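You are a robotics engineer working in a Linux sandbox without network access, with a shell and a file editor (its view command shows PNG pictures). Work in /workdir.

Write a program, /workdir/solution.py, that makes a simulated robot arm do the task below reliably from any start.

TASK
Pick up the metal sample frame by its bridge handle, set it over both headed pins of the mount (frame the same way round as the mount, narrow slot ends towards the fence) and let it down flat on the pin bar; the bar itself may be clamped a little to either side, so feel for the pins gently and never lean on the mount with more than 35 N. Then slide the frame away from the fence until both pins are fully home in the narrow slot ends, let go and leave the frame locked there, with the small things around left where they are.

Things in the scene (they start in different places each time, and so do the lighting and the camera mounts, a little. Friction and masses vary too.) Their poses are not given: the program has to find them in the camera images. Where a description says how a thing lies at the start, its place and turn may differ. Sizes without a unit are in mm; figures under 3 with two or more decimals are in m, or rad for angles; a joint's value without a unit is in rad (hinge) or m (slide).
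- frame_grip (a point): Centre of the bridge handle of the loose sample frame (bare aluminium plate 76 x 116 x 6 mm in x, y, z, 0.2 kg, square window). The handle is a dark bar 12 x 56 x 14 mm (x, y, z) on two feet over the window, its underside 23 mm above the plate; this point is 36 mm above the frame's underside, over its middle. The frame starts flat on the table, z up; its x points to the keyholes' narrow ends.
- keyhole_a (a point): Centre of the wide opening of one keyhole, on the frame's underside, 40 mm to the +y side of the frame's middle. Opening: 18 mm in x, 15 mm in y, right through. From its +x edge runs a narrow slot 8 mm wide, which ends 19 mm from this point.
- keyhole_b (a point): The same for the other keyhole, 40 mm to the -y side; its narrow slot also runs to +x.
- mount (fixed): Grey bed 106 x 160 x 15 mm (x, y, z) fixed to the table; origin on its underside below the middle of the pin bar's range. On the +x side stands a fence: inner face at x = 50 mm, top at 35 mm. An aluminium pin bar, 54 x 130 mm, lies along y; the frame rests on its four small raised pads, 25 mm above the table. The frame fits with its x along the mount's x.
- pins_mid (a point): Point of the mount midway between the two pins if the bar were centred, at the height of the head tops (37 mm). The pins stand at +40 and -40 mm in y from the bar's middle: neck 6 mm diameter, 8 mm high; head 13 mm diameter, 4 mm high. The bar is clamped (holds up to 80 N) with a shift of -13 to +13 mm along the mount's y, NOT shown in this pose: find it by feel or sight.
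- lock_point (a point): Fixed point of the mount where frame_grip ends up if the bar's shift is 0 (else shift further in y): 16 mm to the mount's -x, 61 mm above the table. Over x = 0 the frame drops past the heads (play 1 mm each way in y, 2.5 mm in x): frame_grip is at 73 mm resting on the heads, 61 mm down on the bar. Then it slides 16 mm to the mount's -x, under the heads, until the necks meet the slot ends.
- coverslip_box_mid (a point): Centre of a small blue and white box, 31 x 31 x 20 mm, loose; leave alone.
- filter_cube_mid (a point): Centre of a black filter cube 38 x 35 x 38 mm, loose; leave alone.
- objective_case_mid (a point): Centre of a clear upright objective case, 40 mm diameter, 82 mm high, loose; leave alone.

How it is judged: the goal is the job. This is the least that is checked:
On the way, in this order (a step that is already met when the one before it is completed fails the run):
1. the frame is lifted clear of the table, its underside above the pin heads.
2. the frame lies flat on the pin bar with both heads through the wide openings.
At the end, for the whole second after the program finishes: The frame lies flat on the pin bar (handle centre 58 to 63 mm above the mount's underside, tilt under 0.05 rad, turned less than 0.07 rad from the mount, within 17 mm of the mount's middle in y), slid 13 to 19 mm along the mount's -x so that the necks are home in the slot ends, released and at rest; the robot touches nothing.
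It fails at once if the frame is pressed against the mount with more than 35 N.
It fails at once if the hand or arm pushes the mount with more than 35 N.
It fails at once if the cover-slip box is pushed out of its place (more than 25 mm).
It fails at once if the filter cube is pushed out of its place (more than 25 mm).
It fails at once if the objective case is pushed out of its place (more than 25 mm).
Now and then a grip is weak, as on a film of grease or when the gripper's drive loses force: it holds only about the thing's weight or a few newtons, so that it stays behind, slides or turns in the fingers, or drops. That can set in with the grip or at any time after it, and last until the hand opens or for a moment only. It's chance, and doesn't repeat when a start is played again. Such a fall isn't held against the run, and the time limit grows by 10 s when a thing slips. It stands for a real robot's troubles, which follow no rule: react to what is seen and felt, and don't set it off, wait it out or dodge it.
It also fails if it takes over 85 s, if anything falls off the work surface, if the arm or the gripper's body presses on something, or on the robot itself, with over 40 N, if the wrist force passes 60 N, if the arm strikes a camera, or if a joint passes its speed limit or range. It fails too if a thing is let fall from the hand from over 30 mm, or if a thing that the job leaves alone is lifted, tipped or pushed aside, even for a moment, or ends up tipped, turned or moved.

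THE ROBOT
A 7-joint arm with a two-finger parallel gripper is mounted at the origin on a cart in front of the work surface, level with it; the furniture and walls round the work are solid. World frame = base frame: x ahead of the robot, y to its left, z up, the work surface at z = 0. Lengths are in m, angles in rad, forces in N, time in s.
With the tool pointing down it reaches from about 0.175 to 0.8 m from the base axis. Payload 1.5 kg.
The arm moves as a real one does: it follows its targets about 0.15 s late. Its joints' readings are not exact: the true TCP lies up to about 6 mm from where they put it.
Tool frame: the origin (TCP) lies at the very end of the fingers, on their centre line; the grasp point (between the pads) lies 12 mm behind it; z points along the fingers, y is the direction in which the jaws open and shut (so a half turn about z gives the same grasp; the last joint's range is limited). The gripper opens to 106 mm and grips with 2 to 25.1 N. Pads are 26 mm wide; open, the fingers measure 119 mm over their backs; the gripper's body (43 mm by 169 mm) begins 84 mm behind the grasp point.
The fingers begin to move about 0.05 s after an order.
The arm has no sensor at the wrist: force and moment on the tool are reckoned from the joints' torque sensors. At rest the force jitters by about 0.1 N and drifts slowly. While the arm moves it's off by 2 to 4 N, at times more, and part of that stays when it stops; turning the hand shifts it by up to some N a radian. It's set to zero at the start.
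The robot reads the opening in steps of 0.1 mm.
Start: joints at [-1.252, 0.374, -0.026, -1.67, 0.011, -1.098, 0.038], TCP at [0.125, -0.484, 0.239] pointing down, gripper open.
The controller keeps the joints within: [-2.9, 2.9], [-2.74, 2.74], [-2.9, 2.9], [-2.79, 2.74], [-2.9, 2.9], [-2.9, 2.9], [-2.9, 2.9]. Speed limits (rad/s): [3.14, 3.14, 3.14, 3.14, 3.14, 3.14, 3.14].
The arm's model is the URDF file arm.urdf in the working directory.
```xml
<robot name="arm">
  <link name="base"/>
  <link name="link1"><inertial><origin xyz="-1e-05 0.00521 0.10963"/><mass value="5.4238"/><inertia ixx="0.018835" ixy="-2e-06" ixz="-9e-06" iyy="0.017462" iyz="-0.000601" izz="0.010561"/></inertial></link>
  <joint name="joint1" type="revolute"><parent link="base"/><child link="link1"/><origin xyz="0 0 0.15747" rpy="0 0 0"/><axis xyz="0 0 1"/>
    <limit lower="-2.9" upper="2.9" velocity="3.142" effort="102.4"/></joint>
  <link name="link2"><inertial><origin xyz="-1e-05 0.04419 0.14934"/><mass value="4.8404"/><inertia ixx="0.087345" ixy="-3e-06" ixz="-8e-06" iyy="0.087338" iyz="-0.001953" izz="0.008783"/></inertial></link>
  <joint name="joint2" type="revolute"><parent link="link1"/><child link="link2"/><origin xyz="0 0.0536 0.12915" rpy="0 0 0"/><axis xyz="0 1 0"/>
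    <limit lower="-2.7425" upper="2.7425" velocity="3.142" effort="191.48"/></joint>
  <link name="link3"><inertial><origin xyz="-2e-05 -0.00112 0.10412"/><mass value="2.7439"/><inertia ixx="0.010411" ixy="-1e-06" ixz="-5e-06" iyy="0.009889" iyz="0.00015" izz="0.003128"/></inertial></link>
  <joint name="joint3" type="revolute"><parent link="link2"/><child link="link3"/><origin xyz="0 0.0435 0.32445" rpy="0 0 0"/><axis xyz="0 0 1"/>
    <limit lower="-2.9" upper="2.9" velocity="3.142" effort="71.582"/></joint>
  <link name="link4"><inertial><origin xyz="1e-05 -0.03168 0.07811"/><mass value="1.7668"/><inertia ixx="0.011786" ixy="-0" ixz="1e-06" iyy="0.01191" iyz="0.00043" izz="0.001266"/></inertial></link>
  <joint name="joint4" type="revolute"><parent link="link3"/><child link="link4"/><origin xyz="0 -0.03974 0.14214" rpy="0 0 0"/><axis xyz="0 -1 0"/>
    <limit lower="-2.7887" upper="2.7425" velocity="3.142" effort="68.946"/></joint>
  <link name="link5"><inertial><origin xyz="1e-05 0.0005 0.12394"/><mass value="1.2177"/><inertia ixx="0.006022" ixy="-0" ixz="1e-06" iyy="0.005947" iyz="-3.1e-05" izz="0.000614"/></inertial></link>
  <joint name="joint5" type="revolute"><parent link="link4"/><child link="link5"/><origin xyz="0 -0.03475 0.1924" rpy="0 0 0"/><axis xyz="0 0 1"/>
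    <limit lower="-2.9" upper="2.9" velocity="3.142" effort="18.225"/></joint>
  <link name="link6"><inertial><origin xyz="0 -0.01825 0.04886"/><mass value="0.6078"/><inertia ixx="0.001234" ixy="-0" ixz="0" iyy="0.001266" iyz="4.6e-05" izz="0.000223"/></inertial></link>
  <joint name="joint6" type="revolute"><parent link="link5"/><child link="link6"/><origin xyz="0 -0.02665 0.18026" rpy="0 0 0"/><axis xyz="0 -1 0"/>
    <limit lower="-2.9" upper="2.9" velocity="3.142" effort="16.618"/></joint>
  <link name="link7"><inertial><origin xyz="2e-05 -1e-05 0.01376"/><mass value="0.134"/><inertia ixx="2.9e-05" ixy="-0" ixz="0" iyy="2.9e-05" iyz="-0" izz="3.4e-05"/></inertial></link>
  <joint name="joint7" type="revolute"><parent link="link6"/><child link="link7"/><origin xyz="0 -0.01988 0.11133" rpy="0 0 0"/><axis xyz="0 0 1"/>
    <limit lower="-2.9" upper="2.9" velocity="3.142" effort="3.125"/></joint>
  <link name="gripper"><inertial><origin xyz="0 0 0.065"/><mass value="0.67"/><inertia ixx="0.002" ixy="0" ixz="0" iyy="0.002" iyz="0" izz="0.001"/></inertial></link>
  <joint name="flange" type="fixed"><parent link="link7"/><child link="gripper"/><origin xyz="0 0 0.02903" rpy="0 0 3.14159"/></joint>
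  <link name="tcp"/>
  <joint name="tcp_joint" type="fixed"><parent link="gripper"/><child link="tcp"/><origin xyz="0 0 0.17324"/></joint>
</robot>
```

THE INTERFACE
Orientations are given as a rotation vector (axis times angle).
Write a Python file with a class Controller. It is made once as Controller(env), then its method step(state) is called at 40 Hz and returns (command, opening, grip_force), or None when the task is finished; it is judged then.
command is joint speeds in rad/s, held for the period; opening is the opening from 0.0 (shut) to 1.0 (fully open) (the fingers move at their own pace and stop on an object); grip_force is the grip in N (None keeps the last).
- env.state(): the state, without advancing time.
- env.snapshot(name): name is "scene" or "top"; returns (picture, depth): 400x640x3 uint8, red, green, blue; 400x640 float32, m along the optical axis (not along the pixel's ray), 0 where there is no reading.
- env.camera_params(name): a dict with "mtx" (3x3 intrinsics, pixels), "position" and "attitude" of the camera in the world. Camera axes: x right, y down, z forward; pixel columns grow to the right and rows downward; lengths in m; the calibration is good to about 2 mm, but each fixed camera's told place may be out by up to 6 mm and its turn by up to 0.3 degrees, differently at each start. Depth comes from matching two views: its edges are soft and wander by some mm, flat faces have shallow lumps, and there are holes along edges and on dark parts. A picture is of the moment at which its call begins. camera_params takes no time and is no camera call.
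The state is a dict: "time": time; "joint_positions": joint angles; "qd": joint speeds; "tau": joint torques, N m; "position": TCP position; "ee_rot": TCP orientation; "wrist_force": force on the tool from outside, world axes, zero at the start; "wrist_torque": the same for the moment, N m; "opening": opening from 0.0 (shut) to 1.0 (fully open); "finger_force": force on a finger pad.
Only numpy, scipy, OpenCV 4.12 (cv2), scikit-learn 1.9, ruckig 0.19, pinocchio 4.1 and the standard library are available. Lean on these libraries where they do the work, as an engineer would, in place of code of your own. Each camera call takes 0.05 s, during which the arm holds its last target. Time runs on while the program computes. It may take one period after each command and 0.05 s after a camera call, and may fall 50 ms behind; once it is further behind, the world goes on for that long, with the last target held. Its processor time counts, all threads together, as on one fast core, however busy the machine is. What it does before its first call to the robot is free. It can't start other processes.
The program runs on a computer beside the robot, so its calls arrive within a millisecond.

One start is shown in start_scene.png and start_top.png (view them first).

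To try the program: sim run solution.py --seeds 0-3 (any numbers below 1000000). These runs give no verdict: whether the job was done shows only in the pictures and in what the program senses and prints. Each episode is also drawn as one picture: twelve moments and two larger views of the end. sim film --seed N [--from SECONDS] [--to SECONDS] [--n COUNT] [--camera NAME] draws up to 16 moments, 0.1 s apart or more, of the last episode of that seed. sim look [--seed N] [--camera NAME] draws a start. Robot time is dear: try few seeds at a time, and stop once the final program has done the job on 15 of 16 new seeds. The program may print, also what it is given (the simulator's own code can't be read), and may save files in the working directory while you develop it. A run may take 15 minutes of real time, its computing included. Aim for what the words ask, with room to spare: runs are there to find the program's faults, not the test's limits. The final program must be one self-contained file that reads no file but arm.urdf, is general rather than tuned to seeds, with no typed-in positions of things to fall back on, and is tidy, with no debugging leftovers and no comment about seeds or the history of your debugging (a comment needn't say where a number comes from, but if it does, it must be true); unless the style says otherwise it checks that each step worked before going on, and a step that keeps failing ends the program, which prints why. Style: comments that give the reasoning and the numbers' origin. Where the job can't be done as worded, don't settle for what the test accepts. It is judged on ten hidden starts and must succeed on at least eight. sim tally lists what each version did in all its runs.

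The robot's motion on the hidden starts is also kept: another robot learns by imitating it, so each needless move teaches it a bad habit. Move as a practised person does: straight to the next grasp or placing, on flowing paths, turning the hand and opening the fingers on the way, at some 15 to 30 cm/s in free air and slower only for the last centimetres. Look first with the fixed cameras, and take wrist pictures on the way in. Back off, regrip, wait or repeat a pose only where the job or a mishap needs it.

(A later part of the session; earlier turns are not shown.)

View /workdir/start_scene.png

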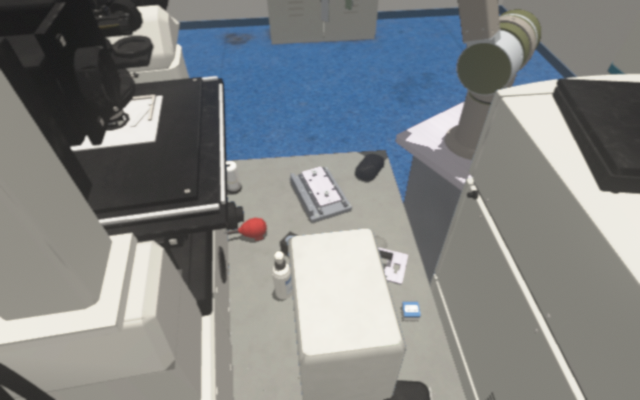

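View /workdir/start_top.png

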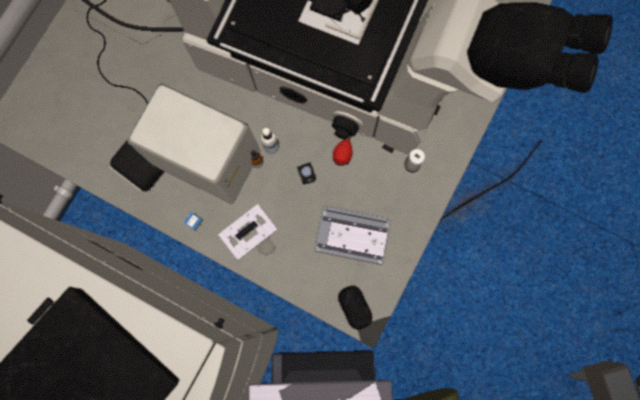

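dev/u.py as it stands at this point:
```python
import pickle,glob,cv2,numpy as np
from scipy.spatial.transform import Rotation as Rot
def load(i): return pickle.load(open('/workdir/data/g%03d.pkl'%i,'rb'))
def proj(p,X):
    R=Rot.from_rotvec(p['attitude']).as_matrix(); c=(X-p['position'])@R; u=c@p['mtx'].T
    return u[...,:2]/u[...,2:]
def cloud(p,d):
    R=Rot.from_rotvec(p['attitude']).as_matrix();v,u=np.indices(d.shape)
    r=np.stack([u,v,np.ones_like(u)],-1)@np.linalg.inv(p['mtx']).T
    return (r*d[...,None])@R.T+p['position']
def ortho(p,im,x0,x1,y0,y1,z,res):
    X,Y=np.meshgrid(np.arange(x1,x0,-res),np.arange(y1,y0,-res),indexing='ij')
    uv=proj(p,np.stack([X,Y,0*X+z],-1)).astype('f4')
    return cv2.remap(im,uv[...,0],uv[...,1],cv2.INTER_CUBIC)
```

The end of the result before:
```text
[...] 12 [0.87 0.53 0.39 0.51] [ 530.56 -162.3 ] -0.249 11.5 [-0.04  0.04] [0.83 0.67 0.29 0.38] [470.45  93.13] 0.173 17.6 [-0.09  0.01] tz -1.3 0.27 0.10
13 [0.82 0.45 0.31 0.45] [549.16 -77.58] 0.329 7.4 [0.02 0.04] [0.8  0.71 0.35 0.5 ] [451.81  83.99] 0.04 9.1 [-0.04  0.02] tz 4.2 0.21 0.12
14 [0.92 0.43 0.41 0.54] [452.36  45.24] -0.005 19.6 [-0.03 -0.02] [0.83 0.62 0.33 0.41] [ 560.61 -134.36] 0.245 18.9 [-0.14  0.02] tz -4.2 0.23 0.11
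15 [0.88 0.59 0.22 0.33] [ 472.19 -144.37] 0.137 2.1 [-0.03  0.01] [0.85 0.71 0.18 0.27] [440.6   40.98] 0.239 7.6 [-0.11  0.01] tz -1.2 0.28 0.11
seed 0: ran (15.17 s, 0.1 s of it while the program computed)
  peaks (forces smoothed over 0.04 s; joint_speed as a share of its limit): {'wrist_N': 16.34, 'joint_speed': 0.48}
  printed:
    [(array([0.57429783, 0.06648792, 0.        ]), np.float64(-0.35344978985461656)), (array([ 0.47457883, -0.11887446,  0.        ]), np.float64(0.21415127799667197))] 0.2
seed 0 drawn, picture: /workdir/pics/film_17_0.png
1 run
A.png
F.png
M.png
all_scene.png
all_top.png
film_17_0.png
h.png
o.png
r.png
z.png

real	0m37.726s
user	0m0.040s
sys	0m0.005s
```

```bash
cd /workdir; cat > dev/t2.py <<'E'
from u import *
np.set_printoptions(precision=2,suppress=True,linewidth=200)
L,P=pickle.load(open('data/e1.pkl','rb'))
for k,l in enumerate(L):
    if k%(10 if l['tag']=='app' else 1 if l['tag']=='close' else 4)==0:
        print('%.2f %-5s'%(l['time'],l['tag']),l['pref']*1e3,(l['position']-l['pref'])*1e3,'F',l['wrist_force'],'T',l['wrist_torque']*10,'%.1f %.1f %.2f'%(l['op']*106,l['opening']*106,l['finger_force']))
print(L[-1]['joint_positions'],L[-1]['qref'])
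cv2.imwrite('pics/o.png',np.vstack([np.hstack([cv2.resize(p[c][0][0][100:330,170:470,::-1],None,fx=2,fy=2,interpolation=cv2.INTER_CUBIC) for p in P[k:k+3]]) for c,k in((0,0),(0,3),(1,3))]))
E
python dev/t2.py
```

View /workdir/pics/o.png

View /workdir/pics/film_17_0.png

```text
0.00 app   [ 125.49 -483.63  234.91] [-0. -0.  0.] F [0. 0. 0.] T [-0.02 -0.01 -0.02] 106.0 105.9 0.00
0.45 app   [ 127.41 -481.27  234.29] [-1.84 -2.35  0.75] F [ 0.08 -0.57 -0.06] T [-1.02  0.27 -0.33] 105.7 105.9 0.00
0.70 app   [ 137.43 -468.99  231.06] [ -8.33 -10.02   5.3 ] F [-0.74 -0.68 -0.6 ] T [-0.93  1.21 -0.26] 104.4 105.2 0.00
0.95 app   [ 159.46 -441.99  223.94] [-16.14 -19.67   8.46] F [-0.19 -1.02 -0.1 ] T [-1.11  0.21 -0.28] 101.6 103.1 0.00
1.20 app   [ 194.49 -399.05  212.63] [-24.49 -30.55  11.43] F [ 0.46  0.57 -0.83] T [ 0.9  -0.25  0.3 ] 97.0 99.2 0.00
1.45 app   [ 241.17 -341.83  197.56] [-31.53 -40.27  14.07] F [ 0.18 -0.09 -0.54] T [ 0.22 -0.15  0.09] 91.0 93.8 0.00
1.70 app   [ 296.39 -274.15  179.73] [-36.25 -47.42  15.97] F [-0.76 -0.54 -0.73] T [-0.57  1.88 -0.28] 83.8 87.0 0.00
1.95 app   [ 355.9  -201.21  160.52] [-38.21 -51.16  17.4 ] F [ 1.48  0.88 -1.05] T [ 1.59 -1.42  0.59] 76.1 79.5 0.00
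2.20 app   [ 414.93 -128.85  141.46] [-37.   -50.81  17.47] F [ 0.34  0.47 -0.45] T [ 1.05 -0.53  0.29] 68.4 71.7 0.00
2.45 app   [468.75 -62.88 124.08] [-34.54 -45.81  15.43] F [ 1.16 -0.02 -0.46] T [-0.51 -1.83  0.06] 61.4 64.4 0.00
2.70 app   [513.3   -8.28 109.7 ] [-27.84 -37.65  13.05] F [ 1.31 -1.03 -1.63] T [-2.04 -1.23 -0.46] 55.6 58.1 0.00
2.95 app   [545.77  31.53  99.21] [-19.83 -27.33  10.03] F [ 2.91 -0.51  0.39] T [-1.27 -4.87  0.38] 51.4 53.1 0.00
3.20 app   [565.24  55.38  92.92] [-11.35 -16.64   6.89] F [ 2.17 -1.84 -0.78] T [-2.9  -3.35 -0.31] 48.9 49.8 0.00
3.45 app   [573.22  65.16  90.35] [-3.81 -7.52  4.49] F [ 0.93 -1.34 -0.12] T [-2.52 -1.3  -0.47] 47.8 48.2 0.00
3.70 dn    [574.3   66.49  89.99] [ 0.74 -2.51  3.55] F [ 0.89 -0.86 -1.02] T [-1.33 -0.95 -0.16] 47.7 47.7 0.00
3.90 dn    [574.3   66.49  88.94] [ 1.42 -1.89  4.59] F [ 0.98 -1.45 -1.16] T [-1.91 -1.12 -0.21] 47.7 47.7 0.00
4.00 dn    [574.3   66.49  84.79] [ 1.55 -1.84  8.43] F [ 0.51 -0.79 -0.87] T [-1.35 -0.84 -0.15] 47.7 47.7 0.00
4.10 dn    [574.3   66.49  76.95] [ 2.86 -1.65 14.43] F [ 1.13 -0.75 -0.46] T [-0.8  -1.45  0.07] 47.7 47.7 0.00
4.20 dn    [574.3   66.49  66.14] [ 2.85 -1.54 19.49] F [ 1.69 -0.11  0.03] T [-0.02 -2.66  0.36] 47.7 47.7 0.00
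4.30 dn    [574.3   66.49  53.91] [ 2.32 -1.48 22.29] F [ 3.13 -1.   -1.13] T [-1.26 -4.68  0.5 ] 47.7 47.7 0.00
4.40 dn    [574.3   66.49  42.16] [ 2.   -1.24 22.51] F [ 1.29 -1.38 -1.61] T [-2.01 -1.78 -0.22] 47.7 47.7 0.00
4.50 dn    [574.3   66.49  32.69] [ 1.72 -1.03 19.93] F [ 2.61 -1.6  -0.  ] T [-2.89 -4.21  0.07] 47.7 47.7 0.00
4.60 dn    [574.3   66.49  26.67] [ 1.57 -1.33 15.16] F [ 2.19 -1.25 -0.11] T [-2.47 -3.55  0.02] 47.7 47.7 0.00
4.70 dn    [574.3   66.49  24.25] [ 1.55 -1.51  9.62] F [ 1.48 -0.76 -0.03] T [-1.6  -2.75  0.14] 47.7 47.7 0.00
4.80 dn    [574.3   66.49  24.  ] [ 1.69 -1.56  5.48] F [ 1.65 -1.08 -0.76] T [-1.82 -2.39 -0.08] 47.7 47.7 0.00
4.90 dn    [574.3   66.49  24.  ] [ 2.01 -1.48  4.1 ] F [ 1.71 -1.13 -0.65] T [-2.   -2.56 -0.04] 47.7 47.7 0.00
5.00 dn    [574.3   66.49  24.  ] [ 2.25 -1.47  3.93] F [ 1.41 -1.12 -0.6 ] T [-1.9  -2.11 -0.14] 47.7 47.7 0.00
5.10 dn    [574.3   66.49  24.  ] [ 2.21 -1.51  3.82] F [ 1.52 -1.32 -0.69] T [-2.04 -2.26 -0.09] 47.7 47.7 0.00
5.20 dn    [574.3   66.49  24.  ] [ 2.13 -1.52  3.69] F [ 1.22 -1.34 -0.69] T [-2.33 -2.13 -0.24] 47.7 47.7 0.00
5.30 close [574.3   66.49  24.  ] [ 2.06 -1.52  3.59] F [ 1.58 -1.22 -0.66] T [-2.23 -2.29 -0.17] 46.6 47.7 0.00
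5.33 close [574.3   66.49  24.  ] [ 2.06 -1.52  3.57] F [ 1.59 -1.35 -0.61] T [-2.16 -2.19 -0.13] 45.6 47.7 0.00
5.35 close [574.3   66.49  24.  ] [ 2.04 -1.52  3.55] F [ 1.58 -1.08 -0.19] T [-2.13 -2.13 -0.13] 44.5 47.7 0.00
5.38 close [574.3   66.49  24.  ] [ 2.03 -1.52  3.54] F [ 1.46 -1.16 -0.5 ] T [-2.06 -2.22 -0.15] 43.5 47.3 0.00
5.40 close [574.3   66.49  24.  ] [ 2.02 -1.52  3.53] F [ 1.39 -1.21 -0.68] T [-2.15 -2.26 -0.13] 42.4 46.5 0.00
5.42 close [574.3   66.49  24.  ] [ 2.01 -1.52  3.51] F [ 1.46 -1.48 -0.49] T [-2.17 -2.25 -0.18] 41.3 45.8 0.00
5.45 close [574.3   66.49  24.  ] [ 2.   -1.52  3.5 ] F [ 1.45 -1.35 -0.44] T [-2.33 -2.29 -0.19] 40.3 44.8 0.00
5.47 close [574.3   66.49  24.  ] [ 2.   -1.52  3.49] F [ 1.4  -1.41 -0.46] T [-2.25 -2.29 -0.18] 39.2 43.8 0.00
5.50 close [574.3   66.49  24.  ] [ 2.   -1.52  3.49] F [ 1.34 -1.43 -0.74] T [-2.22 -2.29 -0.14] 38.2 42.8 0.00
5.53 close [574.3   66.49  24.  ] [ 1.99 -1.52  3.48] F [ 1.47 -1.63 -0.57] T [-2.33 -2.34 -0.16] 37.1 41.8 0.00
5.55 close [574.3   66.49  24.  ] [ 1.99 -1.52  3.47] F [ 1.56 -1.55 -0.27] T [-2.31 -2.35 -0.2 ] 36.0 40.7 0.00
5.58 close [574.3   66.49  24.  ] [ 1.98 -1.52  3.47] F [ 1.6  -1.38 -0.84] T [-2.29 -2.29 -0.13] 35.0 39.7 0.00
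5.60 close [574.3   66.49  24.  ] [ 1.98 -1.52  3.46] F [ 1.31 -1.71 -0.67] T [-2.22 -2.21 -0.18] 33.9 38.6 0.00
5.62 close [574.3   66.49  24.  ] [ 1.98 -1.52  3.46] F [ 1.42 -1.22 -0.46] T [-2.27 -2.35 -0.17] 32.9 37.5 0.00
5.65 close [574.3   66.49  24.  ] [ 1.98 -1.52  3.46] F [ 1.3  -1.33 -0.39] T [-2.29 -2.17 -0.26] 31.8 36.5 0.00
5.67 close [574.3   66.49  24.  ] [ 1.97 -1.51  3.46] F [ 1.71 -1.43 -0.47] T [-2.38 -2.31 -0.19] 30.7 35.4 0.00
5.70 close [574.3   66.49  24.  ] [ 1.97 -1.52  3.45] F [ 1.27 -1.29 -0.58] T [-2.38 -2.21 -0.27] 29.7 34.4 0.00
5.72 close [574.3   66.49  24.  ] [ 1.97 -1.52  3.45] F [ 1.5  -1.49 -0.43] T [-2.39 -2.39 -0.15] 28.6 33.3 0.00
5.75 close [574.3   66.49  24.  ] [ 1.97 -1.52  3.45] F [ 1.54 -1.48 -0.67] T [-2.31 -2.34 -0.18] 27.6 32.2 0.00
5.78 close [574.3   66.49  24.  ] [ 1.97 -1.52  3.45] F [ 1.55 -1.44 -0.25] T [-2.37 -2.31 -0.11] 26.5 31.2 0.00
5.80 close [574.3   66.49  24.  ] [ 1.9  -1.49  3.44] F [ 1.22 -1.13 -0.48] T [-1.32 -0.47 -0.04] 25.4 30.1 0.72
5.83 close [574.3   66.49  24.  ] [ 1.42 -1.33  3.35] F [-0.19 -0.62  0.46] T [-0.44  0.99  0.06] 24.4 29.0 0.76
5.85 close [574.3   66.49  24.  ] [ 0.93 -1.18  3.23] F [-0.56 -0.28  0.82] T [0.48 1.69 0.17] 23.3 28.1 1.10
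5.88 close [574.3   66.49  24.  ] [ 0.5  -1.01  3.16] F [-0.93 -0.58  1.61] T [-0.17  2.53  0.4 ] 22.3 27.0 1.42
5.90 close [574.3   66.49  24.  ] [ 0.23 -0.86  3.09] F [-1.06 -0.52  1.62] T [-0.4   2.71  0.27] 21.2 26.0 1.47
5.92 close [574.3   66.49  24.  ] [ 0.2  -0.82  3.05] F [-0.77 -0.36  1.79] T [-0.19  2.64  0.17] 20.1 24.9 1.54
5.95 close [574.3   66.49  24.  ] [ 0.4  -0.87  3.04] F [ 0.03 -0.53  1.02] T [-0.29  1.41  0.2 ] 19.1 23.9 1.33
5.97 close [574.3   66.49  24.  ] [ 0.64 -1.    3.05] F [ 0.46 -0.59  0.59] T [-0.74  0.09  0.02] 18.0 22.8 1.02
6.00 close [574.3   66.49  24.  ] [ 0.78 -1.13  3.04] F [ 1.19 -0.43  0.08] T [-0.28 -0.54  0.09] 17.0 21.7 0.88
6.03 close [574.3   66.49  24.  ] [ 0.72 -1.2   3.04] F [ 0.63 -0.22  0.2 ] T [0.19 0.08 0.09] 15.9 20.7 0.97
6.05 close [574.3   66.49  24.  ] [ 0.53 -1.18  3.02] F [ 0.   -0.38  0.63] T [0.13 0.99 0.1 ] 14.8 19.6 1.13
6.08 close [574.3   66.49  24.  ] [ 0.35 -1.11  3.02] F [-0.22 -0.31  0.65] T [0.13 1.34 0.22] 13.8 18.5 1.22
6.10 close [574.3   66.49  24.  ] [ 0.26 -1.04  3.01] F [-0.34  0.07  0.52] T [0.17 1.73 0.31] 12.7 17.5 1.23
6.12 close [574.3   66.49  24.  ] [ 0.32 -1.01  3.01] F [-0.16 -0.16  0.07] T [0.22 1.37 0.23] 11.7 16.4 1.17
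6.15 close [574.3   66.49  24.  ] [ 0.52 -1.06  3.01] F [ 0.66 -0.08 -0.31] T [0.52 0.21 0.41] 10.6 15.3 1.00
6.17 close [574.3   66.49  24.  ] [ 0.72 -1.17  3.01] F [ 1.05 -0.1  -0.61] T [ 0.3  -0.73  0.33] 9.5 14.3 0.81
6.20 close [574.3   66.49  24.  ] [ 0.79 -1.27  3.01] F [ 1.41 -0.22 -0.69] T [ 0.06 -1.35  0.35] 8.5 13.2 0.76
6.22 close [574.3   66.49  24.  ] [ 0.66 -1.28  2.99] F [ 0.78 -0.45 -0.39] T [-0.06 -0.31  0.21] 7.4 12.1 0.99
6.25 close [574.3   66.49  24.  ] [ 0.62 -1.27  3.  ] F [ 1.15 -0.64 -0.39] T [-0.28 -0.27  0.12] 6.4 11.9 25.01
6.28 close [574.3   66.49  24.  ] [ 0.63 -1.27  3.  ] F [ 1.28 -0.9  -0.45] T [-0.79 -0.24  0.08] 5.3 11.9 25.01
6.30 close [574.3   66.49  24.  ] [ 0.63 -1.27  3.  ] F [ 0.99 -0.6  -0.36] T [-0.1   0.17  0.1 ] 4.2 11.9 25.01
6.33 close [574.3   66.49  24.  ] [ 0.63 -1.27  3.  ] F [ 1.03 -0.57 -0.16] T [0.37 0.16 0.28] 3.2 11.9 25.01
6.35 close [574.3   66.49  24.  ] [ 0.63 -1.27  3.  ] F [ 1.09 -0.39 -0.06] T [0.06 0.18 0.26] 2.1 11.9 25.01
6.38 close [574.3   66.49  24.  ] [ 0.63 -1.27  3.  ] F [ 1.41 -0.63 -0.7 ] T [-0.55 -0.32  0.13] 1.1 11.9 25.01
6.40 close [574.3   66.49  24.  ] [ 0.63 -1.27  3.  ] F [ 1.15 -0.82 -0.53] T [-0.38 -0.22  0.2 ] 0.0 11.9 25.01
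6.42 close [574.3   66.49  24.  ] [ 0.63 -1.27  3.  ] F [ 0.97 -0.53 -0.41] T [0.01 0.04 0.17] 0.0 11.9 25.01
6.45 close [574.3   66.49  24.  ] [ 0.63 -1.27  3.  ] F [ 0.96 -0.4  -0.14] T [0.11 0.16 0.13] 0.0 11.9 25.01
6.47 close [574.3   66.49  24.  ] [ 0.63 -1.27  3.  ] F [ 1.07 -0.29 -0.13] T [-0.27 -0.15  0.2 ] 0.0 11.9 25.01
6.50 close [574.3   66.49  24.  ] [ 0.63 -1.27  3.  ] F [ 1.32 -0.51 -0.32] T [-0.47 -0.17  0.16] 0.0 11.9 25.01
6.53 close [574.3   66.49  24.  ] [ 0.63 -1.27  3.  ] F [ 1.04 -0.56 -0.45] T [-0.23 -0.06  0.15] 0.0 11.9 25.01
6.55 close [574.3   66.49  24.  ] [ 0.63 -1.27  3.  ] F [ 1.11 -0.52 -0.16] T [0.03 0.12 0.18] 0.0 11.9 25.01
6.58 close [574.3   66.49  24.  ] [ 0.63 -1.27  3.  ] F [ 1.07 -0.54 -0.32] T [-0.07 -0.07  0.15] 0.0 11.9 25.01
6.60 close [574.3   66.49  24.  ] [ 0.63 -1.27  3.  ] F [ 1.22 -0.74 -0.26] T [-0.39 -0.2   0.11] 0.0 11.9 25.01
6.62 close [574.3   66.49  24.  ] [ 0.63 -1.27  3.  ] F [ 0.92 -0.62 -0.24] T [-0.28 -0.13  0.16] 0.0 11.9 25.01
6.65 close [574.3   66.49  24.  ] [ 0.63 -1.27  3.  ] F [ 1.02 -0.56 -0.38] T [-0.02  0.01  0.19] 0.0 11.9 25.01
6.67 close [574.3   66.49  24.  ] [ 0.63 -1.27  3.  ] F [ 1.03 -0.45 -0.07] T [-0.05  0.02  0.19] 0.0 11.9 25.01
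6.70 close [574.3   66.49  24.  ] [ 0.63 -1.27  3.  ] F [ 1.13 -0.51 -0.31] T [-0.14 -0.1   0.2 ] 0.0 11.9 25.01
6.72 close [574.3   66.49  24.  ] [ 0.63 -1.27  3.  ] F [ 1.37 -0.67 -0.22] T [-0.18 -0.18  0.13] 0.0 11.9 25.01
6.75 close [574.3   66.49  24.  ] [ 0.63 -1.27  3.  ] F [ 1.3  -0.36  0.01] T [ 0.03 -0.04  0.24] 0.0 11.9 25.01
6.78 close [574.3   66.49  24.  ] [ 0.63 -1.27  3.  ] F [ 1.12 -0.63 -0.17] T [0.05 0.08 0.17] 0.0 11.9 25.01
6.80 close [574.3   66.49  24.  ] [ 0.63 -1.27  3.  ] F [ 1.1  -0.39 -0.02] T [0.03 0.02 0.2 ] 0.0 11.9 25.01
7.00 lift  [574.3   66.49  24.9 ] [ 0.63 -1.27  2.1 ] F [ 1.05 -0.13 -0.27] T [0.12 0.02 0.16] 0.0 11.9 25.01
7.10 lift  [574.3   66.49  29.8 ] [ 0.62 -1.27 -2.8 ] F [ 1.38 -0.42 -0.52] T [-0.36 -0.57  0.18] 0.0 11.9 25.01
7.20 lift  [574.3   66.49  39.41] [ -0.42  -1.79 -11.23] F [ 2.79  0.05 -4.67] T [ 0.37 -4.17  0.78] 0.0 11.9 24.98
7.30 lift  [574.3   66.49  52.  ] [ -0.07  -2.47 -16.51] F [ 3.1  -1.85 -4.99] T [-2.66 -4.42  0.09] 0.0 11.9 24.98
7.40 lift  [574.3   66.49  64.59] [  1.26  -2.68 -17.27] F [ 2.89 -1.9  -3.81] T [-2.75 -4.2   0.07] 0.0 11.9 24.98
7.50 lift  [574.3   66.49  74.2 ] [  1.69  -2.68 -14.03] F [ 3.66 -1.17 -3.29] T [-1.31 -5.7   0.6 ] 0.0 11.9 24.98
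7.60 lift  [574.3   66.49  79.1 ] [ 1.98 -2.38 -7.47] F [ 3.81 -0.48 -3.57] T [-0.25 -5.9   0.99] 0.0 11.9 24.98
7.70 lift  [574.3   66.49  80.  ] [ 2.05 -2.1  -0.74] F [ 3.52 -0.13 -3.54] T [ 0.39 -5.33  0.98] 0.0 11.9 24.98
7.80 lift  [574.3   66.49  80.  ] [ 1.71 -1.89  2.29] F [ 3.86  0.37 -4.01] T [ 1.01 -5.48  1.13] 0.0 11.9 24.98
7.90 lift  [574.3   66.49  80.  ] [ 1.22 -1.9   2.71] F [ 3.75  0.13 -4.07] T [ 0.54 -5.92  1.1 ] 0.0 11.9 24.98
8.00 lift  [574.3   66.49  80.  ] [ 1.22 -1.76  2.87] F [ 3.85  0.07 -3.92] T [ 0.36 -5.82  1.07] 0.0 11.9 24.98
8.10 lift  [574.3   66.49  80.  ] [ 1.36 -1.51  3.08] F [ 4.27  0.46 -3.75] T [ 0.68 -6.23  1.3 ] 0.0 11.9 24.98
8.20 lift  [574.3   66.49  80.  ] [ 1.43 -1.51  3.21] F [ 4.13 -0.02 -3.85] T [ 0.47 -6.16  1.18] 0.0 11.9 24.98
8.40 carry [574.03  65.99  79.97] [ 1.8  -0.97  3.4 ] F [ 3.76 -0.21 -3.69] T [ 0.27 -5.85  1.02] 0.0 11.9 24.98
8.50 carry [572.38  62.93  79.81] [3.47 2.06 3.66] F [ 4.1   0.14 -3.73] T [ 0.31 -6.07  1.05] 0.0 11.9 24.98
8.60 carry [568.52  55.75  79.42] [7.53 8.81 4.61] F [ 4.16  0.21 -3.58] T [ 0.46 -6.23  0.84] 0.0 11.9 24.98
8.70 carry [562.15  43.9   78.78] [10.93 16.03  4.83] F [ 2.96  0.48 -2.87] T [ 0.68 -4.43  0.68] 0.0 11.9 24.98
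8.80 carry [553.37  27.58  77.9 ] [14.58 22.87  5.  ] F [ 3.27  0.24 -3.31] T [ 0.5 -4.8  0.7] 0.0 11.9 24.98
8.90 carry [542.64   7.65  76.83] [18.43 29.46  5.51] F [ 2.12  0.02 -3.5 ] T [ 0.03 -3.16  0.29] 0.0 11.9 24.98
9.00 carry [530.65 -14.64  75.62] [21.14 33.89  5.82] F [ 1.19 -0.79 -2.31] T [-1.32 -1.95 -0.2 ] 0.0 11.9 24.98
9.10 carry [518.22 -37.74  74.38] [22.67 36.11  6.04] F [ 1.18  0.01 -3.79] T [-0.04 -1.4   0.05] 0.0 11.9 24.98
9.20 carry [506.23 -60.03  73.17] [22.7  35.63  6.11] F [ 1.54 -0.55 -2.24] T [-0.77 -2.58  0.01] 0.0 11.9 24.98
9.30 carry [495.51 -79.97  72.1 ] [21.25 32.64  6.  ] F [ 1.39  0.01 -2.76] T [ 0.45 -2.14  0.32] 0.0 11.9 24.98
9.40 carry [486.73 -96.28  71.22] [18.48 27.41  5.75] F [ 0.1  -0.11 -3.88] T [0.35 0.68 0.12] 0.0 11.9 24.98
9.50 carry [ 480.35 -108.14   70.58] [14.73 20.59  5.38] F [ 0.94  0.19 -4.45] T [ 0.95 -1.07  0.47] 0.0 11.9 24.98
9.60 carry [ 476.5  -115.31   70.19] [10.5  13.08  4.95] F [-0.61 -0.69 -2.63] T [-0.58  1.53 -0.15] 0.0 11.9 24.98
9.70 carry [ 474.85 -118.38   70.03] [6.5  6.03 4.54] F [-0.43 -1.49 -3.22] T [-2.07  1.04 -0.54] 0.0 11.9 24.98
9.80 carry [ 474.58 -118.87   70.  ] [3.6  0.86 4.22] F [-0.18 -0.97 -2.93] T [-1.63  0.54 -0.37] 0.0 11.9 24.98
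9.90 carry [ 474.58 -118.87   70.  ] [ 2.28 -0.88  3.77] F [-0.17 -0.56 -2.17] T [-1.17  0.04 -0.32] 0.0 11.9 24.98
10.00 carry [ 474.58 -118.87   70.  ] [ 1.89 -1.13  3.58] F [-0.11 -1.15 -1.84] T [-1.81  0.2  -0.58] 0.0 11.9 24.98
10.10 carry [ 474.58 -118.87   70.  ] [ 1.76 -1.2   3.49] F [-0.22 -0.76 -1.55] T [-0.97 -0.03 -0.37] 0.0 11.9 24.98
10.20 carry [ 474.58 -118.87   70.  ] [ 1.48 -1.5   3.39] F [-0.05 -0.82 -1.85] T [-1.16 -0.17 -0.29] 0.0 11.9 24.98
10.30 carry [ 474.58 -118.87   70.  ] [ 1.36 -1.67  3.36] F [ 0.14 -0.93 -1.75] T [-1.32 -0.39 -0.41] 0.0 11.9 24.98
10.50 feel  [ 474.58 -118.87   69.  ] [ 1.22 -1.83  4.13] F [ 0.08 -0.41 -1.71] T [-0.87 -0.25 -0.31] 0.0 11.9 24.98
10.60 feel  [ 474.58 -118.87   68.  ] [ 1.23 -1.86  4.55] F [ 0.32 -0.51 -1.36] T [-0.97 -0.29 -0.35] 0.0 11.9 24.98
10.70 feel  [ 474.58 -118.87   67.  ] [ 1.05 -1.88  4.52] F [ 0.4  -0.54 -1.54] T [-0.95 -0.86 -0.24] 0.0 11.9 24.98
10.80 feel  [ 474.58 -118.87   66.  ] [ 1.04 -1.89  4.49] F [-0.1  -0.48 -1.38] T [-0.83 -0.36 -0.32] 0.0 11.9 24.98
10.90 feel  [ 474.58 -118.87   65.  ] [ 1.05 -1.89  4.49] F [-0.11 -0.15 -1.03] T [-0.43 -0.19 -0.2 ] 0.0 11.9 24.98
11.00 feel  [ 474.58 -118.87   64.  ] [ 1.05 -1.9   4.49] F [ 0.16 -0.09 -1.99] T [-0.25 -0.11 -0.09] 0.0 11.9 24.98
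11.10 feel  [ 474.58 -118.87   63.  ] [ 1.05 -1.9   4.49] F [-0.32 -0.65 -1.96] T [-0.73  0.56 -0.3 ] 0.0 11.9 24.98
11.20 feel  [ 474.58 -118.87   62.  ] [ 1.06 -1.91  4.49] F [-0.52 -0.35 -2.35] T [-0.61  1.15 -0.29] 0.0 11.9 24.98
11.30 feel  [ 474.58 -118.87   61.  ] [ 1.07 -1.92  4.5 ] F [-1.09 -0.48 -2.41] T [-0.74  2.17 -0.3 ] 0.0 11.9 24.98
11.40 feel  [ 474.58 -118.87   60.  ] [ 1.13 -1.99  4.58] F [-1.52 -0.44 -0.25] T [ 0.48  3.14 -0.08] 0.0 11.9 24.99
11.50 feel  [ 474.58 -118.87   59.  ] [ 1.36 -2.22  5.19] F [-2.34 -0.2   3.06] T [1.67 5.77 0.27] 0.0 11.9 25.01
11.60 hold  [ 474.58 -118.87   59.  ] [ 1.59 -2.25  5.04] F [-4.19  1.39 11.88] T [ 4.55 10.13  0.28] 0.0 11.9 25.09
11.70 hold  [ 474.58 -118.87   59.  ] [ 1.69 -2.25  4.98] F [-4.71  2.24 14.84] T [ 5.96 11.82  0.29] 0.0 11.9 25.15
11.80 hold  [ 474.58 -118.87   59.  ] [ 1.76 -2.26  4.95] F [-4.49  2.55 15.42] T [ 6.09 11.76  0.38] 0.0 11.9 25.16
11.90 hold  [ 474.58 -118.87   59.  ] [ 1.76 -2.26  4.95] F [-4.58  2.51 15.25] T [ 6.28 11.75  0.33] 0.0 11.9 25.16
12.00 hold  [ 474.58 -118.87   59.  ] [ 1.76 -2.26  4.95] F [-4.69  2.63 15.47] T [ 6.41 11.74  0.27] 0.0 11.9 25.17
12.10 open  [ 474.58 -118.87   59.  ] [ 1.76 -2.26  4.95] F [-4.75  2.42 15.22] T [ 6.34 11.79  0.36] 42.4 11.9 25.16
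12.30 open  [ 474.58 -118.87   59.  ] [ 2.74 -2.06  3.86] F [-1.58  1.01 -0.51] T [1.01 2.99 0.12] 42.4 16.7 0.00
12.40 open  [ 474.58 -118.87   59.  ] [ 1.69 -2.14  3.04] F [-1.54  0.58 -0.29] T [1.   2.44 0.3 ] 42.4 35.4 0.17
12.50 open  [ 474.58 -118.87   59.  ] [ 1.61 -2.    2.94] F [-0.26  1.03 -0.11] T [1.98 0.47 0.35] 42.4 41.6 0.23
12.60 open  [ 474.58 -118.87   59.  ] [ 1.58 -2.1   2.99] F [ 0.06  0.74 -0.38] T [1.36 0.48 0.34] 42.4 42.2 0.14
12.70 open  [ 474.58 -118.87   59.  ] [ 1.54 -2.16  2.95] F [ 0.03  1.03 -0.49] T [1.65 0.31 0.39] 42.4 42.4 0.19
12.80 ret   [ 474.58 -118.87   59.09] [ 1.47 -2.13  2.87] F [ 0.19  1.12 -0.17] T [ 1.68 -0.25  0.47] 42.4 42.4 0.24
12.90 ret   [ 474.58 -118.87   61.13] [ 1.39 -2.09  0.85] F [0.33 0.88 0.  ] T [ 1.1  -0.41  0.33] 42.4 42.4 0.26
13.00 ret   [ 474.58 -118.87   67.28] [ 0.65 -1.8  -5.15] F [ 1.15  0.43 -0.19] T [ 0.8  -1.8   0.32] 42.4 42.4 0.34
13.10 ret   [ 474.58 -118.87   77.81] [ -1.73  -1.37 -12.68] F [ 0.2   1.17 -1.47] T [ 1.78 -0.41  0.5 ] 42.4 42.4 0.10
13.20 ret   [ 474.58 -118.87   91.55] [ -0.62  -1.68 -17.84] F [-0.16  0.32 -0.54] T [0.45 0.78 0.08] 42.4 42.4 0.00
13.30 ret   [ 474.58 -118.87  106.45] [ -0.58  -1.74 -20.97] F [-0.91 -1.23 -1.91] T [-1.82  2.28 -0.57] 42.4 42.4 0.00
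13.40 ret   [ 474.58 -118.87  120.19] [ -0.39  -1.69 -20.65] F [-2.41  0.52 -0.89] T [0.94 4.56 0.12] 42.4 42.4 0.00
13.50 ret   [ 474.58 -118.87  130.72] [ -0.27  -1.67 -16.85] F [-1.69  1.3  -0.43] T [2.21 3.2  0.61] 42.4 42.4 0.00
13.60 ret   [ 474.58 -118.87  136.87] [ -0.15  -1.56 -10.54] F [-0.41 -0.03 -0.43] T [ 0.03  0.81 -0.05] 42.4 42.4 0.00
13.70 ret   [ 474.58 -118.87  138.91] [ 0.19 -1.45 -3.69] F [-0.27 -0.52 -1.07] T [-0.93  1.38 -0.37] 42.4 42.4 0.00
[-0.8   0.39  0.8  -2.05 -0.38 -0.84  1.58] [-0.8   0.39  0.8  -2.04 -0.37 -0.85  1.57]
```

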